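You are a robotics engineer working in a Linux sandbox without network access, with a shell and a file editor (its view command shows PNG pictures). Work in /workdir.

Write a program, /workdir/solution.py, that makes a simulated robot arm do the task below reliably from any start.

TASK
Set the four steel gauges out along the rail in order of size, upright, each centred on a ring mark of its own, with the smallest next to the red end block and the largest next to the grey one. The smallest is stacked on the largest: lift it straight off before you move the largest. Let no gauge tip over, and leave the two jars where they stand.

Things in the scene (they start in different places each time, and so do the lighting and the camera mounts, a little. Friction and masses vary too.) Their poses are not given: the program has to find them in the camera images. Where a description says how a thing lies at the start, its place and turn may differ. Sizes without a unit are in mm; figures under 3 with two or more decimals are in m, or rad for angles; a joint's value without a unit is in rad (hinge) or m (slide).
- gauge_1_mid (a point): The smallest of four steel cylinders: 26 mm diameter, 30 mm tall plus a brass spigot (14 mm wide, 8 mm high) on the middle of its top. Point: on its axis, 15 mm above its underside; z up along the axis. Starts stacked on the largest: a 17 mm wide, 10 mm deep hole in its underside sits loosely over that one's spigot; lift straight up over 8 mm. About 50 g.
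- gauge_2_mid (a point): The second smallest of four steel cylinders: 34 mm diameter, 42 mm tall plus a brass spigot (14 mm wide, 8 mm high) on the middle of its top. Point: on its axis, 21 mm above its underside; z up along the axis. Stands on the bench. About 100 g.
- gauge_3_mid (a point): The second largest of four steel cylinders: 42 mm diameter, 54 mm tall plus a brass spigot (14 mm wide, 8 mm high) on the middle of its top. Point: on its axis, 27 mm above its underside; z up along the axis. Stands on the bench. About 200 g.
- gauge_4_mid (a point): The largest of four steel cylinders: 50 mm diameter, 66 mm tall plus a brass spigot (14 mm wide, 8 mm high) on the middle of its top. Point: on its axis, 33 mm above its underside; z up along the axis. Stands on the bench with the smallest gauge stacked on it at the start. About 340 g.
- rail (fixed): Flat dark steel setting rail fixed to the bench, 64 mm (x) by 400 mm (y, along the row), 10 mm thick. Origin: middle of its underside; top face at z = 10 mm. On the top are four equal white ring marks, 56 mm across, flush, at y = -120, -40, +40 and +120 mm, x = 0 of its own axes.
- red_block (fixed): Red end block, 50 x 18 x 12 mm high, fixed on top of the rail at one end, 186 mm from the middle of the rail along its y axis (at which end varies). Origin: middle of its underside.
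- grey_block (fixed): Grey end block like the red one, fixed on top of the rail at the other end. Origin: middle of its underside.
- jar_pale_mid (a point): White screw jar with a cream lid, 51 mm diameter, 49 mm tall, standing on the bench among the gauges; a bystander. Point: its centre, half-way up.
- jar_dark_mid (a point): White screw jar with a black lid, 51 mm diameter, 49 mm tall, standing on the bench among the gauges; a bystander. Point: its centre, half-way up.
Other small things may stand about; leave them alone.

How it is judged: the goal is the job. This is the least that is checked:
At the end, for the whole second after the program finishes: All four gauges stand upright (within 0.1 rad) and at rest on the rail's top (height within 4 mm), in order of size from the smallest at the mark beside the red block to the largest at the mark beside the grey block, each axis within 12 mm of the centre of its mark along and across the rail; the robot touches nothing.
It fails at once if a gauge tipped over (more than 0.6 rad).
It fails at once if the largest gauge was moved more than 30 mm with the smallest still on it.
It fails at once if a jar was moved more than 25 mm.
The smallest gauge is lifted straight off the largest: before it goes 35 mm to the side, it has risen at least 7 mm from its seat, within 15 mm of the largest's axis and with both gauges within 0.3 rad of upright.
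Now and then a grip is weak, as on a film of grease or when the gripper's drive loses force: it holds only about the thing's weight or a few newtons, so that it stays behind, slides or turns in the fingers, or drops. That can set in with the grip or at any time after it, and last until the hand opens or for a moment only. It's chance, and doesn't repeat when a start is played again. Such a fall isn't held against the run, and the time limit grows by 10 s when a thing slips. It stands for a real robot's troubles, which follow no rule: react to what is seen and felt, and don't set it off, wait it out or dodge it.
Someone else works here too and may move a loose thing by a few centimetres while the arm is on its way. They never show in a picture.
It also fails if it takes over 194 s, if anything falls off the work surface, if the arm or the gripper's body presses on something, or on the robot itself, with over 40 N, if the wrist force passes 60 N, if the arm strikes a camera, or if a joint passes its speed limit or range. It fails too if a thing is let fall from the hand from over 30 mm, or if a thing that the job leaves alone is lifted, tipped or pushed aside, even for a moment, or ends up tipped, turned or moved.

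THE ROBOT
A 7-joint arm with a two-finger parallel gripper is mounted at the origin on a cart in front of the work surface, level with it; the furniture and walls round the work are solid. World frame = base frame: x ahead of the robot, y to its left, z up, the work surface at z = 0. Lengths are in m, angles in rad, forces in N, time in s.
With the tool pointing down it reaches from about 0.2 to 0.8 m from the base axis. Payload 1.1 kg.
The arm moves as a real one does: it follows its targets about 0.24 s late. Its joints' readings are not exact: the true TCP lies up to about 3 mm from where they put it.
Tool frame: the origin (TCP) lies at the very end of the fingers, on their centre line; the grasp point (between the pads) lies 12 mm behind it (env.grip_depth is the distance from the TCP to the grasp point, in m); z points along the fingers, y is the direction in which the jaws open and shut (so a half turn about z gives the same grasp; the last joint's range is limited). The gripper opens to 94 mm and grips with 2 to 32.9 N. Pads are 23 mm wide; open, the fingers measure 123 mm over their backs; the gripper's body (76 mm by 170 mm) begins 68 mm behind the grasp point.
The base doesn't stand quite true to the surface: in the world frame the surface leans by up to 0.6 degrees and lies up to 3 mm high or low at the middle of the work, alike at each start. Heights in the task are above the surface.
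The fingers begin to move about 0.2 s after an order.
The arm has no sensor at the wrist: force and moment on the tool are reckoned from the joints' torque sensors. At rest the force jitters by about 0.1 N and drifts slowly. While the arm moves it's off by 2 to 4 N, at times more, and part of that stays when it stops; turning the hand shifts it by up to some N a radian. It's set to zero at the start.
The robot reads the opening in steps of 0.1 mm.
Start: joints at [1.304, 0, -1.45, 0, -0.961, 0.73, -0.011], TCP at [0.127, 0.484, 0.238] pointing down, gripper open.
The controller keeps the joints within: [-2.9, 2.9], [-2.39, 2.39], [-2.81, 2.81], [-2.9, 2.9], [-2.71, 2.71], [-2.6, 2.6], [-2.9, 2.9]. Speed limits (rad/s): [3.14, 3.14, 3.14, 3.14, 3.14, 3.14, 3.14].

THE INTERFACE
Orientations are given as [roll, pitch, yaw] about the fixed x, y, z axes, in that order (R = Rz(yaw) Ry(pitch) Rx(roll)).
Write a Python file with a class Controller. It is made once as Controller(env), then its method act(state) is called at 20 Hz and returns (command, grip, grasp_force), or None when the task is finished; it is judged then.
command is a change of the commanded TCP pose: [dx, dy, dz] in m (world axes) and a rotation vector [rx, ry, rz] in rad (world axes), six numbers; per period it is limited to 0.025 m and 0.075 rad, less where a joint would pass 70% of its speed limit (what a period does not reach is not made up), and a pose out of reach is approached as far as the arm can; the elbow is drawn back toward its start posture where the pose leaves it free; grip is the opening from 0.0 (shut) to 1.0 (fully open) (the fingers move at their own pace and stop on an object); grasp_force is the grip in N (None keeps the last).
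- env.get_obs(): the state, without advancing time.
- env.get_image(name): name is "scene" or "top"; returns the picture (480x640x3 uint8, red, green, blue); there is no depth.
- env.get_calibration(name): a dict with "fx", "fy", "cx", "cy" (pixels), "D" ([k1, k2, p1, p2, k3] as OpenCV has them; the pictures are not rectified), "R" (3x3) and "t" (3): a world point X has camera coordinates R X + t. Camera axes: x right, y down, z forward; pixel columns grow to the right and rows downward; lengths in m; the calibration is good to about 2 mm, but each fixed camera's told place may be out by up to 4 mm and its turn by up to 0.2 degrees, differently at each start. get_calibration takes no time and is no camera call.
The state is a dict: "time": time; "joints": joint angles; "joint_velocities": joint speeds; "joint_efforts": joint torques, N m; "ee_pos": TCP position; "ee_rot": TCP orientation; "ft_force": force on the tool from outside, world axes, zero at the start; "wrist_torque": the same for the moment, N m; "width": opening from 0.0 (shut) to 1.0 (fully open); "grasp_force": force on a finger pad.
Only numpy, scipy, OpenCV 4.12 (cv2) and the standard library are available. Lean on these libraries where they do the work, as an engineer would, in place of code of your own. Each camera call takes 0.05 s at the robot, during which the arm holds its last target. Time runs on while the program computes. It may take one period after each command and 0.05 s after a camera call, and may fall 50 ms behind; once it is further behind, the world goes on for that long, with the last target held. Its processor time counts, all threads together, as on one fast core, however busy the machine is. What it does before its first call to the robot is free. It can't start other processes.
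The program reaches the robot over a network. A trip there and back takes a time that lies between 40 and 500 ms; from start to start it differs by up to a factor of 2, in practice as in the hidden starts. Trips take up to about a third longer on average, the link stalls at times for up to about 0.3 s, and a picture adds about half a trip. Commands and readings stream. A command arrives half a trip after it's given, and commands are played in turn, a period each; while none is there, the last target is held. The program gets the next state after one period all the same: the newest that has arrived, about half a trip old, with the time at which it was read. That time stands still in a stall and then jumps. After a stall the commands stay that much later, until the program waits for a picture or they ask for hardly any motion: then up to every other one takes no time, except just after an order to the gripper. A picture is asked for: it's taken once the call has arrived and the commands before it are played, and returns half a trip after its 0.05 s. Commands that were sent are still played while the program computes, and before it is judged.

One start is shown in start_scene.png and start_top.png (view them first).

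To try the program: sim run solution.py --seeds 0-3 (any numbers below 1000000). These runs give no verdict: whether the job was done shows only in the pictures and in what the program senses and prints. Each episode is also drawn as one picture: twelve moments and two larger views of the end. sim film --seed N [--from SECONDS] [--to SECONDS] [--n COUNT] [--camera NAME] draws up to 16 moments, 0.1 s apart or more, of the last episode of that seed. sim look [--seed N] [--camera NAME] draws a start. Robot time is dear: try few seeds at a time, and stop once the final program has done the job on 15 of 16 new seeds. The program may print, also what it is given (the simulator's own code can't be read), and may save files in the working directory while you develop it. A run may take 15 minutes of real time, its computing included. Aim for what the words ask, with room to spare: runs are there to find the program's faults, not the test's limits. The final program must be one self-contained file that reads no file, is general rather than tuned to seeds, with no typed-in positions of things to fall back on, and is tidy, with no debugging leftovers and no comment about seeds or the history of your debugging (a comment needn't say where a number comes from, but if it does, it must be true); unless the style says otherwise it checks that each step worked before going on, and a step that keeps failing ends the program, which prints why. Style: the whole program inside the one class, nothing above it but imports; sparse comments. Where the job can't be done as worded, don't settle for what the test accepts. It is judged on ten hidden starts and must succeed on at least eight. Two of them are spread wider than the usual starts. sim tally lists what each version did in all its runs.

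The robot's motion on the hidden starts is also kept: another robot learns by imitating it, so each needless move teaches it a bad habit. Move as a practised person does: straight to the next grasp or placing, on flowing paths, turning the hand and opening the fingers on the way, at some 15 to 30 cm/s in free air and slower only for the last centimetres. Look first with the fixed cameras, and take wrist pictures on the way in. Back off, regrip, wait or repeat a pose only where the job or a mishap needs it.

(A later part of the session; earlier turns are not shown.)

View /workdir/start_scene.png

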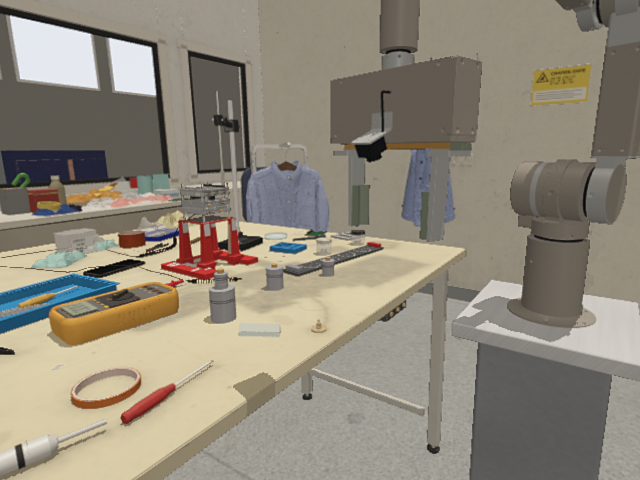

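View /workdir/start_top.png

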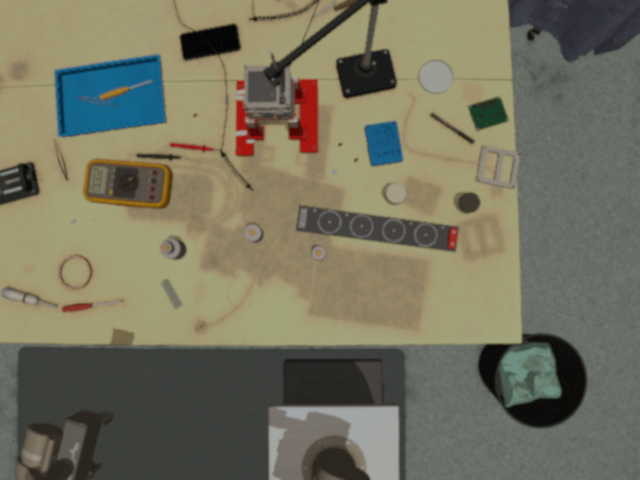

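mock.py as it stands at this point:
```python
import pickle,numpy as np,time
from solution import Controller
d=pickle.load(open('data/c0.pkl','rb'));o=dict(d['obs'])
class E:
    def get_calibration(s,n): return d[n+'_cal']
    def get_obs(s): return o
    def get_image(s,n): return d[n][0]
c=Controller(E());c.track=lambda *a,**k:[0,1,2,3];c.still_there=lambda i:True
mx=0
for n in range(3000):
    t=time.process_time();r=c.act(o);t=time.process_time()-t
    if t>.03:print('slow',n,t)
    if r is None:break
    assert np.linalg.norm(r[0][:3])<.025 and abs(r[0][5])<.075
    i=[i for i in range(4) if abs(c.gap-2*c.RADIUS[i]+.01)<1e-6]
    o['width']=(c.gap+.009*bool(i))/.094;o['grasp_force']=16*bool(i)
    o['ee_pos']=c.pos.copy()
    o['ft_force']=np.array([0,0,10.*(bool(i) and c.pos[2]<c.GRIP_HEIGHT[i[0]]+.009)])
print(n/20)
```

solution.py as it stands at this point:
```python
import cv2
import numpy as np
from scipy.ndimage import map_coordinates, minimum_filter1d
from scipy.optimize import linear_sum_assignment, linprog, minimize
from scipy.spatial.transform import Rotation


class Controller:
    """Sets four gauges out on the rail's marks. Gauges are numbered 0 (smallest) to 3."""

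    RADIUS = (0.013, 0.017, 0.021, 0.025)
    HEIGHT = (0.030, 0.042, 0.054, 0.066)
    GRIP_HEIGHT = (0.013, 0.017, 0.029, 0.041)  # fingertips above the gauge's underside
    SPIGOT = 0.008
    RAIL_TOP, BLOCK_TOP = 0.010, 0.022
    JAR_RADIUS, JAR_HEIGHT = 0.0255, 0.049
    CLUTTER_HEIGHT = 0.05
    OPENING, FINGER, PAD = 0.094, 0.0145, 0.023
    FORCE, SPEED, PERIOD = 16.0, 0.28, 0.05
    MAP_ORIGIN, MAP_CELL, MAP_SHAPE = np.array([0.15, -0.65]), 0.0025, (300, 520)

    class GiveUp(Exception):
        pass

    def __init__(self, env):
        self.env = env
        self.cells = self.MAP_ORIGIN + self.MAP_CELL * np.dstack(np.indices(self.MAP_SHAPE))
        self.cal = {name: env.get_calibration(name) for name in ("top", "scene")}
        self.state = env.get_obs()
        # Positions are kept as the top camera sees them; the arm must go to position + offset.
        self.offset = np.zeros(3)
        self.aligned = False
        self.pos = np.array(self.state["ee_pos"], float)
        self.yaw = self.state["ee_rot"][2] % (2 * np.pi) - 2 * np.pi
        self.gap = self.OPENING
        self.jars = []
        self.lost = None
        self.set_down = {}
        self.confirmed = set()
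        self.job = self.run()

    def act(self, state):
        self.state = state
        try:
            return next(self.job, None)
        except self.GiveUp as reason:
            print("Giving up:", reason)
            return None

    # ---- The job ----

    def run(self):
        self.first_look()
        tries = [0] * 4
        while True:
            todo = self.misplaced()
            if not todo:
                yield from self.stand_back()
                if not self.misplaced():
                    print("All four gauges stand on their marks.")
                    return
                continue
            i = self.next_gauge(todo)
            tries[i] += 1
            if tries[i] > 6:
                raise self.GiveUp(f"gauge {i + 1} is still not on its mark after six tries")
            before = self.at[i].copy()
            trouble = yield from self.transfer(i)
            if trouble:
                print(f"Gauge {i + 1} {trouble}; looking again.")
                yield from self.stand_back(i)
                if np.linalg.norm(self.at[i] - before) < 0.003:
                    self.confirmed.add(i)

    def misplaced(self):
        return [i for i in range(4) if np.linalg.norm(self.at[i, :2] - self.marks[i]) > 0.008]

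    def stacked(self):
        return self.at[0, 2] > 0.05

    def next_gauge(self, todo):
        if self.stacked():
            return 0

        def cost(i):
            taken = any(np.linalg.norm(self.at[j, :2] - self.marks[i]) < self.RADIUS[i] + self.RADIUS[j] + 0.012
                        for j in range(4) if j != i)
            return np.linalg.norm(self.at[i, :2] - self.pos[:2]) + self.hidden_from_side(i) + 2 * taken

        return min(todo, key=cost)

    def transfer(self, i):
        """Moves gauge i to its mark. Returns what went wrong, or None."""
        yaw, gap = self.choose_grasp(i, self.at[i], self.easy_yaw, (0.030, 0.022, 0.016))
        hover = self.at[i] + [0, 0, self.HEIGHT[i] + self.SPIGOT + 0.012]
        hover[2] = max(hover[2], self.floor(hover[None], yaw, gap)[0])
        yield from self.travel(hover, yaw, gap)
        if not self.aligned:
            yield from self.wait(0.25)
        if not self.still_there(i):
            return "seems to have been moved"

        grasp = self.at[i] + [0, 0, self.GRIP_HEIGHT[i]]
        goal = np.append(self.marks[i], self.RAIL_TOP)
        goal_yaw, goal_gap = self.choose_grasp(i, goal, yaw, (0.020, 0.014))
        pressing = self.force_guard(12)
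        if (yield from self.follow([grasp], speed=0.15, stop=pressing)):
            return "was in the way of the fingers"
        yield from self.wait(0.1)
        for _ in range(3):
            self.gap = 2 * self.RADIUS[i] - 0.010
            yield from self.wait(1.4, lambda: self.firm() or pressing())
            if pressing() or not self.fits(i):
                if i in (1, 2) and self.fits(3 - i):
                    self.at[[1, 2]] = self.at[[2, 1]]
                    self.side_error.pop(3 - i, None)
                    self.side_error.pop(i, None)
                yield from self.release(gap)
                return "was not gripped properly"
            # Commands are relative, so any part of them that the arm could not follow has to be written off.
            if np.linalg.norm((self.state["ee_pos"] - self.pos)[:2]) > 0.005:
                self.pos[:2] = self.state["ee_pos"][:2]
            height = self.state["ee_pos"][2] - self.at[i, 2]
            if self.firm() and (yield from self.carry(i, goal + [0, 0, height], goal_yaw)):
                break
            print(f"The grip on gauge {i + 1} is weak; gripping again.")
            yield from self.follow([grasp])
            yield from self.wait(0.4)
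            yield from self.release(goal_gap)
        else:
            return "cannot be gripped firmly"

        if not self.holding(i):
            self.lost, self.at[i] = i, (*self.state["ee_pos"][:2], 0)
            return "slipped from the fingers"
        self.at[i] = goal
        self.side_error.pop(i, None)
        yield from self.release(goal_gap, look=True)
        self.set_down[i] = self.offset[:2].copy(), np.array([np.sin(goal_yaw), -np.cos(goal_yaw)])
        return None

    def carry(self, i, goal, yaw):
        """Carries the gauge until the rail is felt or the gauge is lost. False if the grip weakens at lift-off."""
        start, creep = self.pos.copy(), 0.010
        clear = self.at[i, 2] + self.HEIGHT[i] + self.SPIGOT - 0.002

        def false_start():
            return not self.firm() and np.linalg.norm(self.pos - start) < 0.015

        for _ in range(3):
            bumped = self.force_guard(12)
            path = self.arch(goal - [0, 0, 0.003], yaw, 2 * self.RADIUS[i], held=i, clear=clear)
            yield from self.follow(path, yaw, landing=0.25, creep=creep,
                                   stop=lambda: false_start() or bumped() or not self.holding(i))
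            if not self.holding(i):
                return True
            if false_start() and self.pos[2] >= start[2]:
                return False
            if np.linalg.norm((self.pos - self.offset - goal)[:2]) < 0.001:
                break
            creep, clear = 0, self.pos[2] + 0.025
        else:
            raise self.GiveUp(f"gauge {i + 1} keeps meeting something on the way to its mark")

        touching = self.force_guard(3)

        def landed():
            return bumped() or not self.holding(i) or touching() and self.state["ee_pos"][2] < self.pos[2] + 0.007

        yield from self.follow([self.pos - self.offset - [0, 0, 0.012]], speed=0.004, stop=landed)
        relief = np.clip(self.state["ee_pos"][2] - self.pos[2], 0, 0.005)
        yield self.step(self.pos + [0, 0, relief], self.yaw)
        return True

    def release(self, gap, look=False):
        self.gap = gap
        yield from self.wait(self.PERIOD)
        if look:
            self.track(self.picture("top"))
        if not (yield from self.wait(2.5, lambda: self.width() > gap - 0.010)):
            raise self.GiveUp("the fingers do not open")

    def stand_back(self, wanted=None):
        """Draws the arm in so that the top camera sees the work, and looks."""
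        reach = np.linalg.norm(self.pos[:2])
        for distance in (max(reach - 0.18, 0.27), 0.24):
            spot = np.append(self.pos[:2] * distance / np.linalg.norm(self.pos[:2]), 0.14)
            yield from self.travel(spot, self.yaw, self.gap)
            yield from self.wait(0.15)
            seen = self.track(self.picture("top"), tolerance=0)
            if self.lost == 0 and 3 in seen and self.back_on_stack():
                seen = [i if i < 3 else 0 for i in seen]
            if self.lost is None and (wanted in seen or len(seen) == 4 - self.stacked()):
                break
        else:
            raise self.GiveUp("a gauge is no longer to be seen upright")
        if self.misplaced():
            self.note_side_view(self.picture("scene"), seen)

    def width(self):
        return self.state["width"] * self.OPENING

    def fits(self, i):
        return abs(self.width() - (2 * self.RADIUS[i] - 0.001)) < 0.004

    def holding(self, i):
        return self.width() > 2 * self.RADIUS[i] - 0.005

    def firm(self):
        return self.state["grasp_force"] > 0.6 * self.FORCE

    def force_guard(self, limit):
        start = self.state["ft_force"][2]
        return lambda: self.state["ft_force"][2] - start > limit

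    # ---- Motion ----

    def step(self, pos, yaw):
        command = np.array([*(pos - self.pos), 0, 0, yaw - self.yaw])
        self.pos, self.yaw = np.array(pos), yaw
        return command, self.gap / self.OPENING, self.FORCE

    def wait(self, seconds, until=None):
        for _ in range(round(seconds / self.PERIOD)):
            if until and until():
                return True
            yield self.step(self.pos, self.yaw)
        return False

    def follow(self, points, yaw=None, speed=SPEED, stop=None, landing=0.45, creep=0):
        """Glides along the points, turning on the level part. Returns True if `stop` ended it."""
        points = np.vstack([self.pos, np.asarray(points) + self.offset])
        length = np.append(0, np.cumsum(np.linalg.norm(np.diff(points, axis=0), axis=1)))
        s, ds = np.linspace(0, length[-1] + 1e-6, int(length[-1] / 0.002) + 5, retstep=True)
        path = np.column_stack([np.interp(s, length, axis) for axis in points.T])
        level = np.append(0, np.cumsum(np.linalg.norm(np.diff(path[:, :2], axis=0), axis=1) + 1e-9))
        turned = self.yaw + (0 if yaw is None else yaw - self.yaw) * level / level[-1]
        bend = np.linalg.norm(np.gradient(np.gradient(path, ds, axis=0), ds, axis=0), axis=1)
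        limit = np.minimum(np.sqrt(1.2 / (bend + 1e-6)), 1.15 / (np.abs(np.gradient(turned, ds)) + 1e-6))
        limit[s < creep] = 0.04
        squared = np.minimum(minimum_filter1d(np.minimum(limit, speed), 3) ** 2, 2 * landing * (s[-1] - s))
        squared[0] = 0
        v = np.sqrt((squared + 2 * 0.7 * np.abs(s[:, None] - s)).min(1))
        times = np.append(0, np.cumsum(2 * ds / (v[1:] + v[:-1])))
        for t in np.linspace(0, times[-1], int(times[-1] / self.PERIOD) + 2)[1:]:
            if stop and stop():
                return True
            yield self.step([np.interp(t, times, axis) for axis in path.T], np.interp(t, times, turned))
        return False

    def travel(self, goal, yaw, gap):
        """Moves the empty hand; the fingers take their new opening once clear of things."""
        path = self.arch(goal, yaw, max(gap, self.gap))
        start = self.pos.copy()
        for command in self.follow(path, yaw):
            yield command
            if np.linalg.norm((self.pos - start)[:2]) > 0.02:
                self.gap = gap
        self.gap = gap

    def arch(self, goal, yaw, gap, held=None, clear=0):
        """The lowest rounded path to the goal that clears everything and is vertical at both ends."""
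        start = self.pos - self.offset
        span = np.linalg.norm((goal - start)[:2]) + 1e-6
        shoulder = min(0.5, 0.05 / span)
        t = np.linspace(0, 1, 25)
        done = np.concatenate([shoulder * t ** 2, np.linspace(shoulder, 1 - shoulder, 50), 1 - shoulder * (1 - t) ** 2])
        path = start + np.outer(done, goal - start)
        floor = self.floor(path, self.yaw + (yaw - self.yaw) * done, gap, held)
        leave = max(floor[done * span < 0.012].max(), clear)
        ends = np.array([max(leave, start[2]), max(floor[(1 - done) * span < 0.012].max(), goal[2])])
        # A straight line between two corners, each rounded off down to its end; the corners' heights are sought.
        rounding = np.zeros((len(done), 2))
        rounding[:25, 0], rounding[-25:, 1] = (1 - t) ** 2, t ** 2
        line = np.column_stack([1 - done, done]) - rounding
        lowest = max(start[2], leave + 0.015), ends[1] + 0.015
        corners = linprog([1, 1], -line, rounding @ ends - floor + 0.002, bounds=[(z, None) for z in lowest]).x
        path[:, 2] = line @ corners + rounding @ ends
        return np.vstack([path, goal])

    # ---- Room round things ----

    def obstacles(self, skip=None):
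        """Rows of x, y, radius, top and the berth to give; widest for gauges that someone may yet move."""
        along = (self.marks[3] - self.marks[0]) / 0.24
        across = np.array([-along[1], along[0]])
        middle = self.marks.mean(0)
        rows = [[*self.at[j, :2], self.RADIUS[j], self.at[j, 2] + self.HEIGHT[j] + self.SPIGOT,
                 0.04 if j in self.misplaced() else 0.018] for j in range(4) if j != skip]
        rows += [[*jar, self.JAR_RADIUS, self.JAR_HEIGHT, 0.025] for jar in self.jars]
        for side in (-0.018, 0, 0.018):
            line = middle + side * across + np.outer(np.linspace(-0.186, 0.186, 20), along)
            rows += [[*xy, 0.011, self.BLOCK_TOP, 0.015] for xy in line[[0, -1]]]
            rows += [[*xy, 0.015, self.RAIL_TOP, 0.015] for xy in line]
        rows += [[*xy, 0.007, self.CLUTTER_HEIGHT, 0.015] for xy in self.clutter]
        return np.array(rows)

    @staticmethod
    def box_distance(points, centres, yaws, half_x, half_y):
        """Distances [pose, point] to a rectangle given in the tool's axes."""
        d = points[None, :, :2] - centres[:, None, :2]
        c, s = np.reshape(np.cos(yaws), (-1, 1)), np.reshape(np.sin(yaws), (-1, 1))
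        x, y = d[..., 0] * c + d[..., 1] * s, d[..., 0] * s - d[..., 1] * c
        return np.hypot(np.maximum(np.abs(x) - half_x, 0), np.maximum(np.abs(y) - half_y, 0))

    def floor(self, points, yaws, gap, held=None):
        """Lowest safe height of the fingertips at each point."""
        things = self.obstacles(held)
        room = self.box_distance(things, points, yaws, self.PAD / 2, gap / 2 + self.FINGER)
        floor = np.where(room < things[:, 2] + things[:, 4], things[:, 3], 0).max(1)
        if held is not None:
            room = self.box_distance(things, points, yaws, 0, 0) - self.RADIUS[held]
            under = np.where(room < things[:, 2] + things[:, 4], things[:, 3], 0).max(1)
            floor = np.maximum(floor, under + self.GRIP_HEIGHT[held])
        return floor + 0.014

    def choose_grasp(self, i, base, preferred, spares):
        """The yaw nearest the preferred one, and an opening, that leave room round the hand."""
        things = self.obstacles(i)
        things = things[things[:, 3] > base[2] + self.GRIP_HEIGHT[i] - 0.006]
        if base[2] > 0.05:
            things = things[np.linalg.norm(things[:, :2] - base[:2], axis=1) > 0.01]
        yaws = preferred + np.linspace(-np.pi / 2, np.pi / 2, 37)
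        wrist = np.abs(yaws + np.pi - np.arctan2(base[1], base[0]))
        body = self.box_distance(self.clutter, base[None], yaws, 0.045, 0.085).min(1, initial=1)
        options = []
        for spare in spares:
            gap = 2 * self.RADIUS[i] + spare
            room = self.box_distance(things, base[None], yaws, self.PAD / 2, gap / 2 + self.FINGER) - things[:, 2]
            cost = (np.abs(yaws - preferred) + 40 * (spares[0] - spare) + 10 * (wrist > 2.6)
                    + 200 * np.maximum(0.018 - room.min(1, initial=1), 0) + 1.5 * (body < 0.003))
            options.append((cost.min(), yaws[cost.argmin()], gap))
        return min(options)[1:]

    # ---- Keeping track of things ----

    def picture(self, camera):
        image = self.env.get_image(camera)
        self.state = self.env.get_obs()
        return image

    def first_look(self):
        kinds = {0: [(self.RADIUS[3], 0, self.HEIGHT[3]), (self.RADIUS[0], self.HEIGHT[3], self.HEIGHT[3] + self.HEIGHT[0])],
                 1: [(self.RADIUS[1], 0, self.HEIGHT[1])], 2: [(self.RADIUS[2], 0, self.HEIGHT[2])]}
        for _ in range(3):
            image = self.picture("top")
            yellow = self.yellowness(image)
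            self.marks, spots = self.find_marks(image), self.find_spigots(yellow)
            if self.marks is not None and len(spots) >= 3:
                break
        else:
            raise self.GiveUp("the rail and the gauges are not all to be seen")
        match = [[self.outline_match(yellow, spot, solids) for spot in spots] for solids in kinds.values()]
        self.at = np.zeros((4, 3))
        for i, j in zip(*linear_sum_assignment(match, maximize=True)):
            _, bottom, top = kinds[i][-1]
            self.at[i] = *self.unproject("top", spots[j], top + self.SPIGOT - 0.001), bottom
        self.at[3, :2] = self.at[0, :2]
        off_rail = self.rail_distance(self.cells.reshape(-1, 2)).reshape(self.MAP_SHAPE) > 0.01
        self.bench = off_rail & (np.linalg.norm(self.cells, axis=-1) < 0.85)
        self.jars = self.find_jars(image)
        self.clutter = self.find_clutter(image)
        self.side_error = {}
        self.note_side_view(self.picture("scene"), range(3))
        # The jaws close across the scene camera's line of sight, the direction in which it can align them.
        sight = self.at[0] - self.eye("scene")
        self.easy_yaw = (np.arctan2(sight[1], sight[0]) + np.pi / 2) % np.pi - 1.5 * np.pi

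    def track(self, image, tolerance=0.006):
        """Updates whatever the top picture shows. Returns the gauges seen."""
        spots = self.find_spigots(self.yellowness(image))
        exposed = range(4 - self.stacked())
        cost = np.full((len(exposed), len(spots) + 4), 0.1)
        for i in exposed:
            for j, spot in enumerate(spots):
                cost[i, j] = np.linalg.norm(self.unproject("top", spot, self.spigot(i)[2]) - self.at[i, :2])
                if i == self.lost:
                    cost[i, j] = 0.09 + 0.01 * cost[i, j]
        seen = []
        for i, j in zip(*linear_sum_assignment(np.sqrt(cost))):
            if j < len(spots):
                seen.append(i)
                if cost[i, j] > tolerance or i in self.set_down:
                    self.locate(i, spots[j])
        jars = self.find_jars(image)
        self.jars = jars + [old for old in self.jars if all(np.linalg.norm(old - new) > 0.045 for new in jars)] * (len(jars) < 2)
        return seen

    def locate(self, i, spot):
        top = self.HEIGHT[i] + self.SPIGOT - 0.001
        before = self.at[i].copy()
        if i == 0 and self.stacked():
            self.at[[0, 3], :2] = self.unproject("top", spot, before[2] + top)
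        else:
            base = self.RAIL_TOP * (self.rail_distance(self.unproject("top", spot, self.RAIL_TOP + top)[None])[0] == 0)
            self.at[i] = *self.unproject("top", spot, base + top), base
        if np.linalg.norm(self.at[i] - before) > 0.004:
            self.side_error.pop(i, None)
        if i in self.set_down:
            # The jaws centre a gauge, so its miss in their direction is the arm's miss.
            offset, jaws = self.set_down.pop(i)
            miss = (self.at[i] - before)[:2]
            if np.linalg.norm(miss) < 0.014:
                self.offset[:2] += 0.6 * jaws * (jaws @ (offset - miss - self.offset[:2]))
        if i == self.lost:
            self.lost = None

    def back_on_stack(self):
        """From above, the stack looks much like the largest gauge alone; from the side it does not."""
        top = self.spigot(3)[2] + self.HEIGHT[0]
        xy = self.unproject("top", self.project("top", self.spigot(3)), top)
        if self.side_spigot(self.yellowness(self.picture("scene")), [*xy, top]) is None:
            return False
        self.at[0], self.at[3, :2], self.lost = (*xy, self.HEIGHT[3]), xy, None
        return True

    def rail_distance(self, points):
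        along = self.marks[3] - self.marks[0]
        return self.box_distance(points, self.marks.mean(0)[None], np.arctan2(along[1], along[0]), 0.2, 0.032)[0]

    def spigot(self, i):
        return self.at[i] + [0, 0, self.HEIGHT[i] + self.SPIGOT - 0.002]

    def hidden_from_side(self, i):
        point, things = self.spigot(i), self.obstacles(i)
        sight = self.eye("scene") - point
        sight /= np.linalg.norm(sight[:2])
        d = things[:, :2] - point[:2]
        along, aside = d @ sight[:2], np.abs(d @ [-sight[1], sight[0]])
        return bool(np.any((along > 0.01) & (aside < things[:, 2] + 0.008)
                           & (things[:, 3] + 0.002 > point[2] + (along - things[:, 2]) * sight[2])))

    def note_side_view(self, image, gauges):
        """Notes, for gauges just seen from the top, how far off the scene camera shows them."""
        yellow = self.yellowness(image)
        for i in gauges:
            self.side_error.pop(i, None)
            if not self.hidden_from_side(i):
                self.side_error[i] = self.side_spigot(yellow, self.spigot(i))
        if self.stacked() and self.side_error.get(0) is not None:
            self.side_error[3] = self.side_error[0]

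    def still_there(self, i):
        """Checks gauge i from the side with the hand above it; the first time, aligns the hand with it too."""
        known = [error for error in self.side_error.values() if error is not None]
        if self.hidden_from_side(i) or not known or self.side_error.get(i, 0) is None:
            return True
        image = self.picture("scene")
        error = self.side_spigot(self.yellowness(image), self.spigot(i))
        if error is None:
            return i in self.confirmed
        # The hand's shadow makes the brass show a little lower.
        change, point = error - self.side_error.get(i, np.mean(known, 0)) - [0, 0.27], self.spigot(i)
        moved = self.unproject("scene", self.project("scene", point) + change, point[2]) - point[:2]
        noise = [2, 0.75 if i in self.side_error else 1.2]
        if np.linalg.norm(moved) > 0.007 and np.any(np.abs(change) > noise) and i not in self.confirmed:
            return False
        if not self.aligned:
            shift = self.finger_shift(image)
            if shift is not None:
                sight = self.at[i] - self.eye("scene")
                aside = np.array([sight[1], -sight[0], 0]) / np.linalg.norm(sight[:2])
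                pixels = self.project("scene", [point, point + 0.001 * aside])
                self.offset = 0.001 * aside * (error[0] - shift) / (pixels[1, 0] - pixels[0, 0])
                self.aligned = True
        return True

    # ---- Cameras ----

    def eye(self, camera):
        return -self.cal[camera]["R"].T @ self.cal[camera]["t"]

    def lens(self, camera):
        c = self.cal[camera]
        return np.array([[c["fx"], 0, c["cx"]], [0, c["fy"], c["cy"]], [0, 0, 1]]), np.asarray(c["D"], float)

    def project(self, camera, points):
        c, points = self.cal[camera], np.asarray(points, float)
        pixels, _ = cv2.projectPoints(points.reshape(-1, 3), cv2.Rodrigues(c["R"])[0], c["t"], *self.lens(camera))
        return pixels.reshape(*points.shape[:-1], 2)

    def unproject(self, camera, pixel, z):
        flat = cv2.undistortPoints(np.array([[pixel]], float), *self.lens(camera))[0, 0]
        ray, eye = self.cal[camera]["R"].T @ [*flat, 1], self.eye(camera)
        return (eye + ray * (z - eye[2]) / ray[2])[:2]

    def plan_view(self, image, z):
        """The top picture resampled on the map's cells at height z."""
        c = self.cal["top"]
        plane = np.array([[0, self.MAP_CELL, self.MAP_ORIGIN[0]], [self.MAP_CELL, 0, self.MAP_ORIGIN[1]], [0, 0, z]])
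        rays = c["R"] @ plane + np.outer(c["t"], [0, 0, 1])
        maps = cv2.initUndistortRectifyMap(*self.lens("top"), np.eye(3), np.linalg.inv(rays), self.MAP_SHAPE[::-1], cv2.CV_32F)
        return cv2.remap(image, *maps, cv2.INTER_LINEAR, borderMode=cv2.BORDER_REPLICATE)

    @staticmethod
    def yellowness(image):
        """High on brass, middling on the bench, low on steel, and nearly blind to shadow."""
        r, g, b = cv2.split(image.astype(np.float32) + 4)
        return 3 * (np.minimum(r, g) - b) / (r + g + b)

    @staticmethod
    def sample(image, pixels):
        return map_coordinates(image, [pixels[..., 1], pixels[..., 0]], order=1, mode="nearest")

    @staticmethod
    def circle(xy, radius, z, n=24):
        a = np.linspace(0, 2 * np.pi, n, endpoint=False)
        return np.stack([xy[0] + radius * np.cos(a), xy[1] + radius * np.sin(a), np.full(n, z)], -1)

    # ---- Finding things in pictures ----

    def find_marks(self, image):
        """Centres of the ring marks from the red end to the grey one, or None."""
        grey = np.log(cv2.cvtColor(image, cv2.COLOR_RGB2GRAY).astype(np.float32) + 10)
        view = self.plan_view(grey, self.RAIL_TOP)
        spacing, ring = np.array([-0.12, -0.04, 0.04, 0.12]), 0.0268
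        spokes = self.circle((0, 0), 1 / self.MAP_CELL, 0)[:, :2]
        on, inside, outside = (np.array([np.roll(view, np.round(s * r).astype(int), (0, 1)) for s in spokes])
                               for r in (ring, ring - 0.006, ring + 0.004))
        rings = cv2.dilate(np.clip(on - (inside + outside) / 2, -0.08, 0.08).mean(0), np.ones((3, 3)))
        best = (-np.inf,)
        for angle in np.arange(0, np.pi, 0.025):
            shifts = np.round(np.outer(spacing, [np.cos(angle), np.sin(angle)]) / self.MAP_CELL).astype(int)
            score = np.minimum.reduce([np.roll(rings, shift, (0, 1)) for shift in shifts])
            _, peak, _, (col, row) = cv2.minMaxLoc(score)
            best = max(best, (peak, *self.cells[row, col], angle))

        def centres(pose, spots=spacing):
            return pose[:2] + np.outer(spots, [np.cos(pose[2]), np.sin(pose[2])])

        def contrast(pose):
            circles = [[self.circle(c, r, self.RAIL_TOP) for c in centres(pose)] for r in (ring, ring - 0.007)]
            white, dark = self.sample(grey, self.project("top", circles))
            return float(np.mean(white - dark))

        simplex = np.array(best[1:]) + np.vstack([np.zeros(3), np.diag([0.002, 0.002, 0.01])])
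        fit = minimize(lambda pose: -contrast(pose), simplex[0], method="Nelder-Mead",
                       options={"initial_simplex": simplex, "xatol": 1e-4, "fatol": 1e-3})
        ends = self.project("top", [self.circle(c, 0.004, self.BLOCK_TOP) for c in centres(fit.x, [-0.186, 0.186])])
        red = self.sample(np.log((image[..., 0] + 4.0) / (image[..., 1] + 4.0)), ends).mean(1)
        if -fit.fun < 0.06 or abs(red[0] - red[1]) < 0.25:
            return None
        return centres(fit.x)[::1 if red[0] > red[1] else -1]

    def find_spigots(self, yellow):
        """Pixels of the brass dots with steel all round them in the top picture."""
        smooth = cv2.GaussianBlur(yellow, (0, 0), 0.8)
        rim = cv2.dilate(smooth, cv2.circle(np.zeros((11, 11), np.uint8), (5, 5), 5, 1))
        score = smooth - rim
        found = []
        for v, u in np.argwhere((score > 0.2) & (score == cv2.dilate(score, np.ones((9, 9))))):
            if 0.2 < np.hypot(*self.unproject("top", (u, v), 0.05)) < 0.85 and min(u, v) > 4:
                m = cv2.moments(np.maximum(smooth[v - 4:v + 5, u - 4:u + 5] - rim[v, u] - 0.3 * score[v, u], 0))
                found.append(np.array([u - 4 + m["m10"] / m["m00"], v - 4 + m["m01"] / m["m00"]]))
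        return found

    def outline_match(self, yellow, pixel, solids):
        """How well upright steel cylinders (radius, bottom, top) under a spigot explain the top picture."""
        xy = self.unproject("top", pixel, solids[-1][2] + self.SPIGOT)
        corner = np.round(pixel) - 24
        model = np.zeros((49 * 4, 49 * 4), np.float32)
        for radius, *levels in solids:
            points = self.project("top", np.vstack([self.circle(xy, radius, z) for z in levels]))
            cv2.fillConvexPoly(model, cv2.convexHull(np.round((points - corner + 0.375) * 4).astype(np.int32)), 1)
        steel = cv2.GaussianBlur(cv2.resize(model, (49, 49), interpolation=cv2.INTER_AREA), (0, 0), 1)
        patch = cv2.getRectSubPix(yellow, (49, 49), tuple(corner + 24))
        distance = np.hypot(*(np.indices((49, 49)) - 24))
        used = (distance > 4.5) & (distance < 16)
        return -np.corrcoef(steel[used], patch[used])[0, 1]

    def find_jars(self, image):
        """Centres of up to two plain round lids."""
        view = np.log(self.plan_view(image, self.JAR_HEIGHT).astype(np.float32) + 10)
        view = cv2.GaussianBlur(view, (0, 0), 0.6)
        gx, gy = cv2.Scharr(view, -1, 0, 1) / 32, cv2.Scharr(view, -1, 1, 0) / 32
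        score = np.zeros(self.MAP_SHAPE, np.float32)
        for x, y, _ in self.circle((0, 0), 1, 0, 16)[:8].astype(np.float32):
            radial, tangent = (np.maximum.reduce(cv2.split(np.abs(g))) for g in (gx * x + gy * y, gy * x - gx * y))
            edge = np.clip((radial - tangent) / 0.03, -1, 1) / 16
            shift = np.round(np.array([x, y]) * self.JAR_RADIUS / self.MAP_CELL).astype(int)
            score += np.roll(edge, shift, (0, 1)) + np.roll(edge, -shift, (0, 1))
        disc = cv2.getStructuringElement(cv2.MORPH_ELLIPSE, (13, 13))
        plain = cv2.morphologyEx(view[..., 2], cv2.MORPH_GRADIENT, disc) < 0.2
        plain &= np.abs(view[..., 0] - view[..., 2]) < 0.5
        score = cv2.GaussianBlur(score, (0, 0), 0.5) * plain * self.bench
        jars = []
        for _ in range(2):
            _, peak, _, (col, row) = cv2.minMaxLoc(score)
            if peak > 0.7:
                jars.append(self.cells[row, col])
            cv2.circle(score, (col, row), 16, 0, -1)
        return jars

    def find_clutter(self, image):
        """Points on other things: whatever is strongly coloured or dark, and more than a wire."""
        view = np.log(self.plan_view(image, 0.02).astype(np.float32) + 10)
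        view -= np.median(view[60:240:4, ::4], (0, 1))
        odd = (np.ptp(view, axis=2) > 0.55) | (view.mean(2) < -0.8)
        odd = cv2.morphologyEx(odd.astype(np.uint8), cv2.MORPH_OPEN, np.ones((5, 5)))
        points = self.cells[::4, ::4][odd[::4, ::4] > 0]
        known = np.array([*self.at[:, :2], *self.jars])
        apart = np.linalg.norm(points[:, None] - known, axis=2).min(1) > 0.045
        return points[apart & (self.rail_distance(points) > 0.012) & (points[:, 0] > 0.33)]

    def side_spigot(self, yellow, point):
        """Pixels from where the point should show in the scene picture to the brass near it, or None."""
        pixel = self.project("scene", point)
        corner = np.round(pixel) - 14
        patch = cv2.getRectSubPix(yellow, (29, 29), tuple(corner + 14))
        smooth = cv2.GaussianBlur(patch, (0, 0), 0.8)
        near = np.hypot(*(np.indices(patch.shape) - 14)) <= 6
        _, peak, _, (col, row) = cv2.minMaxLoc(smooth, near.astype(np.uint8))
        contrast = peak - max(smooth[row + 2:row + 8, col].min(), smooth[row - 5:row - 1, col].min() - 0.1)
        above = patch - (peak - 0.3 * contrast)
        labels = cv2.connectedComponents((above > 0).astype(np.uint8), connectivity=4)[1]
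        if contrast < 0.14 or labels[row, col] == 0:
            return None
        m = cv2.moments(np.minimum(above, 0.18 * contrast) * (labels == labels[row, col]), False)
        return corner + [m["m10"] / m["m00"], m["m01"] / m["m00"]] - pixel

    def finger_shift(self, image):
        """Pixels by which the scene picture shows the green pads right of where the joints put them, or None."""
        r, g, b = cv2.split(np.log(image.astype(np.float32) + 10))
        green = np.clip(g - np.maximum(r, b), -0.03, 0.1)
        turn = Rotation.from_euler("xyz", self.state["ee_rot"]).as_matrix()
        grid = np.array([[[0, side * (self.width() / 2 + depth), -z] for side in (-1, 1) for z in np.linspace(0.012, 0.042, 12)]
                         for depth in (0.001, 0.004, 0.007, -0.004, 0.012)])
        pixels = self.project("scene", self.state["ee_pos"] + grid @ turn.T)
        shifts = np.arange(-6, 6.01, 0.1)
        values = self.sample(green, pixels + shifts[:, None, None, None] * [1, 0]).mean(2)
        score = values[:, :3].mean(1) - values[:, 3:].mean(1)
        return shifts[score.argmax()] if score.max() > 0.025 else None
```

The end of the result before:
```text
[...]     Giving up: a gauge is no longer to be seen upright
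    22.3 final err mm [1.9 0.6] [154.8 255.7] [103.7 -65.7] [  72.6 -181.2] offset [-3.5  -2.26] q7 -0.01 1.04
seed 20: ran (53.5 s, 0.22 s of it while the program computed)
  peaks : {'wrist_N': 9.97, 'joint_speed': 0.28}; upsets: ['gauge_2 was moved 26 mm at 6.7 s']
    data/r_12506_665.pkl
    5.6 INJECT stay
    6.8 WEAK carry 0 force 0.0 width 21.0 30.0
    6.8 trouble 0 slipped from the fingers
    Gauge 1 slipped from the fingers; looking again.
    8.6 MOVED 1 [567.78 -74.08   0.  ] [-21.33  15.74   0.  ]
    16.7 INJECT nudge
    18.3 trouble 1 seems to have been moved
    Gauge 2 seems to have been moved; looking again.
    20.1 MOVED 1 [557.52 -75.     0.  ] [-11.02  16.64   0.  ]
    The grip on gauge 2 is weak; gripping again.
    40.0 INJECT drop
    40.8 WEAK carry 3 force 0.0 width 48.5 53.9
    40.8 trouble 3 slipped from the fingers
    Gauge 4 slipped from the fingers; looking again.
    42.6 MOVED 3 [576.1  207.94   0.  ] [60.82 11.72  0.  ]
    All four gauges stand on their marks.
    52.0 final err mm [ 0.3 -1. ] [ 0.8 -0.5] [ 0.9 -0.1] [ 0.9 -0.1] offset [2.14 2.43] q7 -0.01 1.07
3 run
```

```bash
cd /workdir; sim film --seed 19 --from 18.6 --to 23.5 --n 12 --camera scene; python3 - <<'E'
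import pickle,cv2,numpy as np
d=pickle.load(open('data/r_31376_781.pkl','rb'));P=[p for p in d['pics'] if p[0]=='top']
cv2.imwrite('pics/T.png',np.hstack([cv2.resize(p[1][130:380,170:470,::-1],None,fx=2,fy=2,interpolation=2) for p in (P[0],P[-2],P[-1])]))
E
```

View /workdir/pics/T.png

```text
picture: /workdir/pics/part_1_19.png
```

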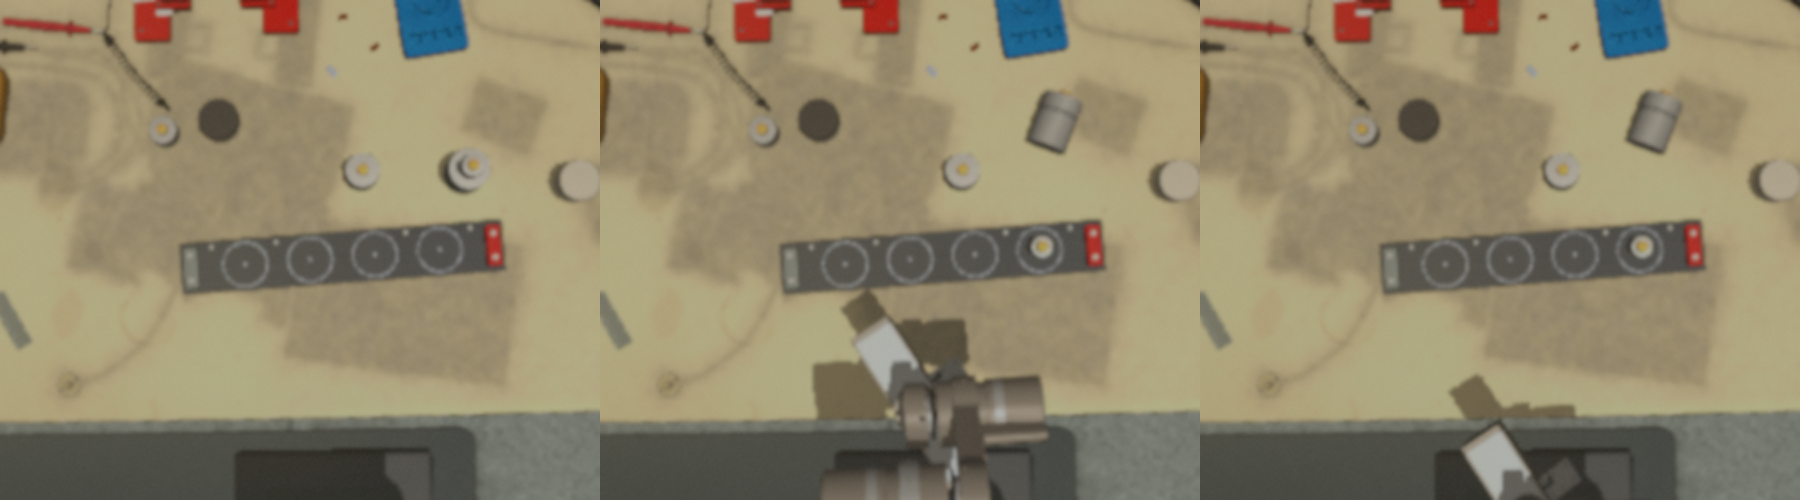

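```bash
cd /workdir; python3 - <<'E'
s=open('solution.py').read()
def rep(a,b):
    global s
    assert s.count(a)==1,a
    s=s.replace(a,b)
def block(a,b,new):
    global s
    i=s.index(a);j=s.index(b,i) if b else len(s)
    s=s[:i]+new+s[j:]
block("    def next_gauge","    def transfer",'''    def next_gauge(self, todo):
        """Prefers a gauge that is near, in the scene camera's view, and can be carried low to a free mark."""
        if self.stacked():
            return 0

        def cost(i):
            way = np.linspace(self.at[i, :2], self.marks[i], 30)
            height = self.floor(way, self.easy_yaw, 2 * self.RADIUS[i], i).max() - self.GRIP_HEIGHT[i]
            taken = any(np.linalg.norm(self.at[j, :2] - self.marks[i]) < self.RADIUS[i] + self.RADIUS[j] + 0.012
                        for j in range(4) if j != i)
            return np.linalg.norm(way[0] - self.pos[:2]) + 10 * height + self.hidden_from_side(i) + 5 * taken

        return min(todo, key=cost)

''')
block("        jars = self.find_jars(image)\n        self.jars = jars","        return seen",'''        for jar in self.find_jars(image):
            if 0.008 < min((np.linalg.norm(jar - known) for known in self.jars), default=1) < 0.06:
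                self.jars.append(jar)
''')
rep('''                    print("All four gauges stand on their marks.")
''','''                    miss = np.linalg.norm(self.at[:, :2] - self.marks, axis=1).max()
                    print(f"All four gauges stand on their marks, within {1000 * miss:.1f} mm.")
''')
rep('''        self.jars = []
        self.lost = None
        self.set_down = {}
        self.confirmed = set()
''','''        self.at = np.zeros((4, 3))  # middle of each gauge's underside
        self.side_error = {}  # gauge: pixels by which the scene camera disagrees with the top one
        self.set_down = {}  # gauge: offset and jaw direction it was placed with, until it is seen again
        self.confirmed = set()  # gauges that a second look from the top found unmoved
        self.lost = None
''')
rep("        self.at = np.zeros((4, 3))\n        for i, j","        for i, j")
rep("        self.side_error = {}\n        self.note","        self.note")
block("        kinds = {0:","        for _ in range(3):\n            image",'''        solid = [(radius, 0, height) for radius, height in zip(self.RADIUS, self.HEIGHT)]
        kinds = [[solid[3], (self.RADIUS[0], self.HEIGHT[3], self.HEIGHT[3] + self.HEIGHT[0])], [solid[1]], [solid[2]]]
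''')
rep("kinds.values()","kinds")
rep("        clear = self.at[i, 2] + self.HEIGHT[i] + self.SPIGOT - 0.002\n","        # Rise past the spigot before moving off, so that a gauge that stays behind is not knocked over.\n        clear = self.spigot(i)[2]\n")
rep('''        known = [error''','''        known = [error''')
rep("        self.bench = off_rail","        self.jar_area = off_rail");rep("* self.bench","* self.jar_area")
rep("return points[apart & (self.rail_distance(points) > 0.012) & (points[:, 0] > 0.33)]","return points[apart & (self.rail_distance(points) > 0.012) & (points[:, 0] > 0.33)]")
open('solution.py','w').write(s)
E
python3 mock.py; sed -n 1,300p solution.py; awk 'length>120{print FILENAME":"NR": "length}' solution.py
```

```text
slow 0 0.211087609
All four gauges stand on their marks, within 0.0 mm.
37.95
import cv2
import numpy as np
from scipy.ndimage import map_coordinates, minimum_filter1d
from scipy.optimize import linear_sum_assignment, linprog, minimize
from scipy.spatial.transform import Rotation


class Controller:
    """Sets four gauges out on the rail's marks. Gauges are numbered 0 (smallest) to 3."""

    RADIUS = (0.013, 0.017, 0.021, 0.025)
    HEIGHT = (0.030, 0.042, 0.054, 0.066)
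    GRIP_HEIGHT = (0.013, 0.017, 0.029, 0.041)  # fingertips above the gauge's underside
    SPIGOT = 0.008
    RAIL_TOP, BLOCK_TOP = 0.010, 0.022
    JAR_RADIUS, JAR_HEIGHT = 0.0255, 0.049
    CLUTTER_HEIGHT = 0.05
    OPENING, FINGER, PAD = 0.094, 0.0145, 0.023
    FORCE, SPEED, PERIOD = 16.0, 0.28, 0.05
    MAP_ORIGIN, MAP_CELL, MAP_SHAPE = np.array([0.15, -0.65]), 0.0025, (300, 520)

    class GiveUp(Exception):
        pass

    def __init__(self, env):
        self.env = env
        self.cells = self.MAP_ORIGIN + self.MAP_CELL * np.dstack(np.indices(self.MAP_SHAPE))
        self.cal = {name: env.get_calibration(name) for name in ("top", "scene")}
        self.state = env.get_obs()
        # Positions are kept as the top camera sees them; the arm must go to position + offset.
        self.offset = np.zeros(3)
        self.aligned = False
        self.pos = np.array(self.state["ee_pos"], float)
        self.yaw = self.state["ee_rot"][2] % (2 * np.pi) - 2 * np.pi
        self.gap = self.OPENING
        self.at = np.zeros((4, 3))  # middle of each gauge's underside
        self.side_error = {}  # gauge: pixels by which the scene camera disagrees with the top one
        self.set_down = {}  # gauge: offset and jaw direction it was placed with, until it is seen again
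        self.confirmed = set()  # gauges that a second look from the top found unmoved
        self.lost = None
        self.job = self.run()

    def act(self, state):
        self.state = state
        try:
            return next(self.job, None)
        except self.GiveUp as reason:
            print("Giving up:", reason)
            return None

    # ---- The job ----

    def run(self):
        self.first_look()
        tries = [0] * 4
        while True:
            todo = self.misplaced()
            if not todo:
                yield from self.stand_back()
                if not self.misplaced():
                    miss = np.linalg.norm(self.at[:, :2] - self.marks, axis=1).max()
                    print(f"All four gauges stand on their marks, within {1000 * miss:.1f} mm.")
                    return
                continue
            i = self.next_gauge(todo)
            tries[i] += 1
            if tries[i] > 6:
                raise self.GiveUp(f"gauge {i + 1} is still not on its mark after six tries")
            before = self.at[i].copy()
            trouble = yield from self.transfer(i)
            if trouble:
                print(f"Gauge {i + 1} {trouble}; looking again.")
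                yield from self.stand_back(i)
                if np.linalg.norm(self.at[i] - before) < 0.003:
                    self.confirmed.add(i)

    def misplaced(self):
        return [i for i in range(4) if np.linalg.norm(self.at[i, :2] - self.marks[i]) > 0.008]

    def stacked(self):
        return self.at[0, 2] > 0.05

    def next_gauge(self, todo):
        """Prefers a gauge that is near, in the scene camera's view, and can be carried low to a free mark."""
        if self.stacked():
            return 0

        def cost(i):
            way = np.linspace(self.at[i, :2], self.marks[i], 30)
            height = self.floor(way, self.easy_yaw, 2 * self.RADIUS[i], i).max() - self.GRIP_HEIGHT[i]
            taken = any(np.linalg.norm(self.at[j, :2] - self.marks[i]) < self.RADIUS[i] + self.RADIUS[j] + 0.012
                        for j in range(4) if j != i)
            return np.linalg.norm(way[0] - self.pos[:2]) + 10 * height + self.hidden_from_side(i) + 5 * taken

        return min(todo, key=cost)

    def transfer(self, i):
        """Moves gauge i to its mark. Returns what went wrong, or None."""
        yaw, gap = self.choose_grasp(i, self.at[i], self.easy_yaw, (0.030, 0.022, 0.016))
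        hover = self.at[i] + [0, 0, self.HEIGHT[i] + self.SPIGOT + 0.012]
        hover[2] = max(hover[2], self.floor(hover[None], yaw, gap)[0])
        yield from self.travel(hover, yaw, gap)
        if not self.aligned:
            yield from self.wait(0.25)
        if not self.still_there(i):
            return "seems to have been moved"

        grasp = self.at[i] + [0, 0, self.GRIP_HEIGHT[i]]
        goal = np.append(self.marks[i], self.RAIL_TOP)
        goal_yaw, goal_gap = self.choose_grasp(i, goal, yaw, (0.020, 0.014))
        pressing = self.force_guard(12)
        if (yield from self.follow([grasp], speed=0.15, stop=pressing)):
            return "was in the way of the fingers"
        yield from self.wait(0.1)
        for _ in range(3):
            self.gap = 2 * self.RADIUS[i] - 0.010
            yield from self.wait(1.4, lambda: self.firm() or pressing())
            if pressing() or not self.fits(i):
                if i in (1, 2) and self.fits(3 - i):
                    self.at[[1, 2]] = self.at[[2, 1]]
                    self.side_error.pop(3 - i, None)
                    self.side_error.pop(i, None)
                yield from self.release(gap)
                return "was not gripped properly"
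            # Commands are relative, so any part of them that the arm could not follow has to be written off.
            if np.linalg.norm((self.state["ee_pos"] - self.pos)[:2]) > 0.005:
                self.pos[:2] = self.state["ee_pos"][:2]
            height = self.state["ee_pos"][2] - self.at[i, 2]
            if self.firm() and (yield from self.carry(i, goal + [0, 0, height], goal_yaw)):
                break
            print(f"The grip on gauge {i + 1} is weak; gripping again.")
            yield from self.follow([grasp])
            yield from self.wait(0.4)
            yield from self.release(goal_gap)
        else:
            return "cannot be gripped firmly"

        if not self.holding(i):
            self.lost, self.at[i] = i, (*self.state["ee_pos"][:2], 0)
            return "slipped from the fingers"
        self.at[i] = goal
        self.side_error.pop(i, None)
        yield from self.release(goal_gap, look=True)
        self.set_down[i] = self.offset[:2].copy(), np.array([np.sin(goal_yaw), -np.cos(goal_yaw)])
        return None

    def carry(self, i, goal, yaw):
        """Carries the gauge until the rail is felt or the gauge is lost. False if the grip weakens at lift-off."""
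        start, creep = self.pos.copy(), 0.010
        # Rise past the spigot before moving off, so that a gauge that stays behind is not knocked over.
        clear = self.spigot(i)[2]

        def false_start():
            return not self.firm() and np.linalg.norm(self.pos - start) < 0.015

        for _ in range(3):
            bumped = self.force_guard(12)
            path = self.arch(goal - [0, 0, 0.003], yaw, 2 * self.RADIUS[i], held=i, clear=clear)
            yield from self.follow(path, yaw, landing=0.25, creep=creep,
                                   stop=lambda: false_start() or bumped() or not self.holding(i))
            if not self.holding(i):
                return True
            if false_start() and self.pos[2] >= start[2]:
                return False
            if np.linalg.norm((self.pos - self.offset - goal)[:2]) < 0.001:
                break
            creep, clear = 0, self.pos[2] + 0.025
        else:
            raise self.GiveUp(f"gauge {i + 1} keeps meeting something on the way to its mark")

        touching = self.force_guard(3)

        def landed():
            return bumped() or not self.holding(i) or touching() and self.state["ee_pos"][2] < self.pos[2] + 0.007

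        yield from self.follow([self.pos - self.offset - [0, 0, 0.012]], speed=0.004, stop=landed)
        relief = np.clip(self.state["ee_pos"][2] - self.pos[2], 0, 0.005)
        yield self.step(self.pos + [0, 0, relief], self.yaw)
        return True

    def release(self, gap, look=False):
        self.gap = gap
        yield from self.wait(self.PERIOD)
        if look:
            self.track(self.picture("top"))
        if not (yield from self.wait(2.5, lambda: self.width() > gap - 0.010)):
            raise self.GiveUp("the fingers do not open")

    def stand_back(self, wanted=None):
        """Draws the arm in so that the top camera sees the work, and looks."""
        reach = np.linalg.norm(self.pos[:2])
        for distance in (max(reach - 0.18, 0.27), 0.24):
            spot = np.append(self.pos[:2] * distance / np.linalg.norm(self.pos[:2]), 0.14)
            yield from self.travel(spot, self.yaw, self.gap)
            yield from self.wait(0.15)
            seen = self.track(self.picture("top"), tolerance=0)
            if self.lost == 0 and 3 in seen and self.back_on_stack():
                seen = [i if i < 3 else 0 for i in seen]
            if self.lost is None and (wanted in seen or len(seen) == 4 - self.stacked()):
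                break
        else:
            raise self.GiveUp("a gauge is no longer to be seen upright")
        if self.misplaced():
            self.note_side_view(self.picture("scene"), seen)

    def width(self):
        return self.state["width"] * self.OPENING

    def fits(self, i):
        return abs(self.width() - (2 * self.RADIUS[i] - 0.001)) < 0.004

    def holding(self, i):
        return self.width() > 2 * self.RADIUS[i] - 0.005

    def firm(self):
        return self.state["grasp_force"] > 0.6 * self.FORCE

    def force_guard(self, limit):
        start = self.state["ft_force"][2]
        return lambda: self.state["ft_force"][2] - start > limit

    # ---- Motion ----

    def step(self, pos, yaw):
        command = np.array([*(pos - self.pos), 0, 0, yaw - self.yaw])
        self.pos, self.yaw = np.array(pos), yaw
        return command, self.gap / self.OPENING, self.FORCE

    def wait(self, seconds, until=None):
        for _ in range(round(seconds / self.PERIOD)):
            if until and until():
                return True
            yield self.step(self.pos, self.yaw)
        return False

    def follow(self, points, yaw=None, speed=SPEED, stop=None, landing=0.45, creep=0):
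        """Glides along the points, turning on the level part. Returns True if `stop` ended it."""
        points = np.vstack([self.pos, np.asarray(points) + self.offset])
        length = np.append(0, np.cumsum(np.linalg.norm(np.diff(points, axis=0), axis=1)))
        s, ds = np.linspace(0, length[-1] + 1e-6, int(length[-1] / 0.002) + 5, retstep=True)
        path = np.column_stack([np.interp(s, length, axis) for axis in points.T])
        level = np.append(0, np.cumsum(np.linalg.norm(np.diff(path[:, :2], axis=0), axis=1) + 1e-9))
        turned = self.yaw + (0 if yaw is None else yaw - self.yaw) * level / level[-1]
        bend = np.linalg.norm(np.gradient(np.gradient(path, ds, axis=0), ds, axis=0), axis=1)
        limit = np.minimum(np.sqrt(1.2 / (bend + 1e-6)), 1.15 / (np.abs(np.gradient(turned, ds)) + 1e-6))
        limit[s < creep] = 0.04
        squared = np.minimum(minimum_filter1d(np.minimum(limit, speed), 3) ** 2, 2 * landing * (s[-1] - s))
        squared[0] = 0
        v = np.sqrt((squared + 2 * 0.7 * np.abs(s[:, None] - s)).min(1))
        times = np.append(0, np.cumsum(2 * ds / (v[1:] + v[:-1])))
        for t in np.linspace(0, times[-1], int(times[-1] / self.PERIOD) + 2)[1:]:
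            if stop and stop():
                return True
            yield self.step([np.interp(t, times, axis) for axis in path.T], np.interp(t, times, turned))
        return False

    def travel(self, goal, yaw, gap):
        """Moves the empty hand; the fingers take their new opening once clear of things."""
        path = self.arch(goal, yaw, max(gap, self.gap))
        start = self.pos.copy()
        for command in self.follow(path, yaw):
            yield command
            if np.linalg.norm((self.pos - start)[:2]) > 0.02:
                self.gap = gap
        self.gap = gap

    def arch(self, goal, yaw, gap, held=None, clear=0):
        """The lowest rounded path to the goal that clears everything and is vertical at both ends."""
        start = self.pos - self.offset
        span = np.linalg.norm((goal - start)[:2]) + 1e-6
        shoulder = min(0.5, 0.05 / span)
        t = np.linspace(0, 1, 25)
        done = np.concatenate([shoulder * t ** 2, np.linspace(shoulder, 1 - shoulder, 50), 1 - shoulder * (1 - t) ** 2])
        path = start + np.outer(done, goal - start)
        floor = self.floor(path, self.yaw + (yaw - self.yaw) * done, gap, held)
        leave = max(floor[done * span < 0.012].max(), clear)
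        ends = np.array([max(leave, start[2]), max(floor[(1 - done) * span < 0.012].max(), goal[2])])
        # A straight line between two corners, each rounded off down to its end; the corners' heights are sought.
        rounding = np.zeros((len(done), 2))
        rounding[:25, 0], rounding[-25:, 1] = (1 - t) ** 2, t ** 2
        line = np.column_stack([1 - done, done]) - rounding
        lowest = max(start[2], leave + 0.015), ends[1] + 0.015
        corners = linprog([1, 1], -line, rounding @ ends - floor + 0.002, bounds=[(z, None) for z in lowest]).x
        path[:, 2] = line @ corners + rounding @ ends
        return np.vstack([path, goal])

    # ---- Room round things ----

    def obstacles(self, skip=None):
        """Rows of x, y, radius, top and the berth to give; widest for gauges that someone may yet move."""
        along = (self.marks[3] - self.marks[0]) / 0.24
        across = np.array([-along[1], along[0]])
        middle = self.marks.mean(0)
        rows = [[*self.at[j, :2], self.RADIUS[j], self.at[j, 2] + self.HEIGHT[j] + self.SPIGOT,
                 0.04 if j in self.misplaced() else 0.018] for j in range(4) if j != skip]
        rows += [[*jar, self.JAR_RADIUS, self.JAR_HEIGHT, 0.025] for jar in self.jars]
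        for side in (-0.018, 0, 0.018):
            line = middle + side * across + np.outer(np.linspace(-0.186, 0.186, 20), along)
            rows += [[*xy, 0.011, self.BLOCK_TOP, 0.015] for xy in line[[0, -1]]]
            rows += [[*xy, 0.015, self.RAIL_TOP, 0.015] for xy in line]
solution.py:497: 127
solution.py:631: 128
```

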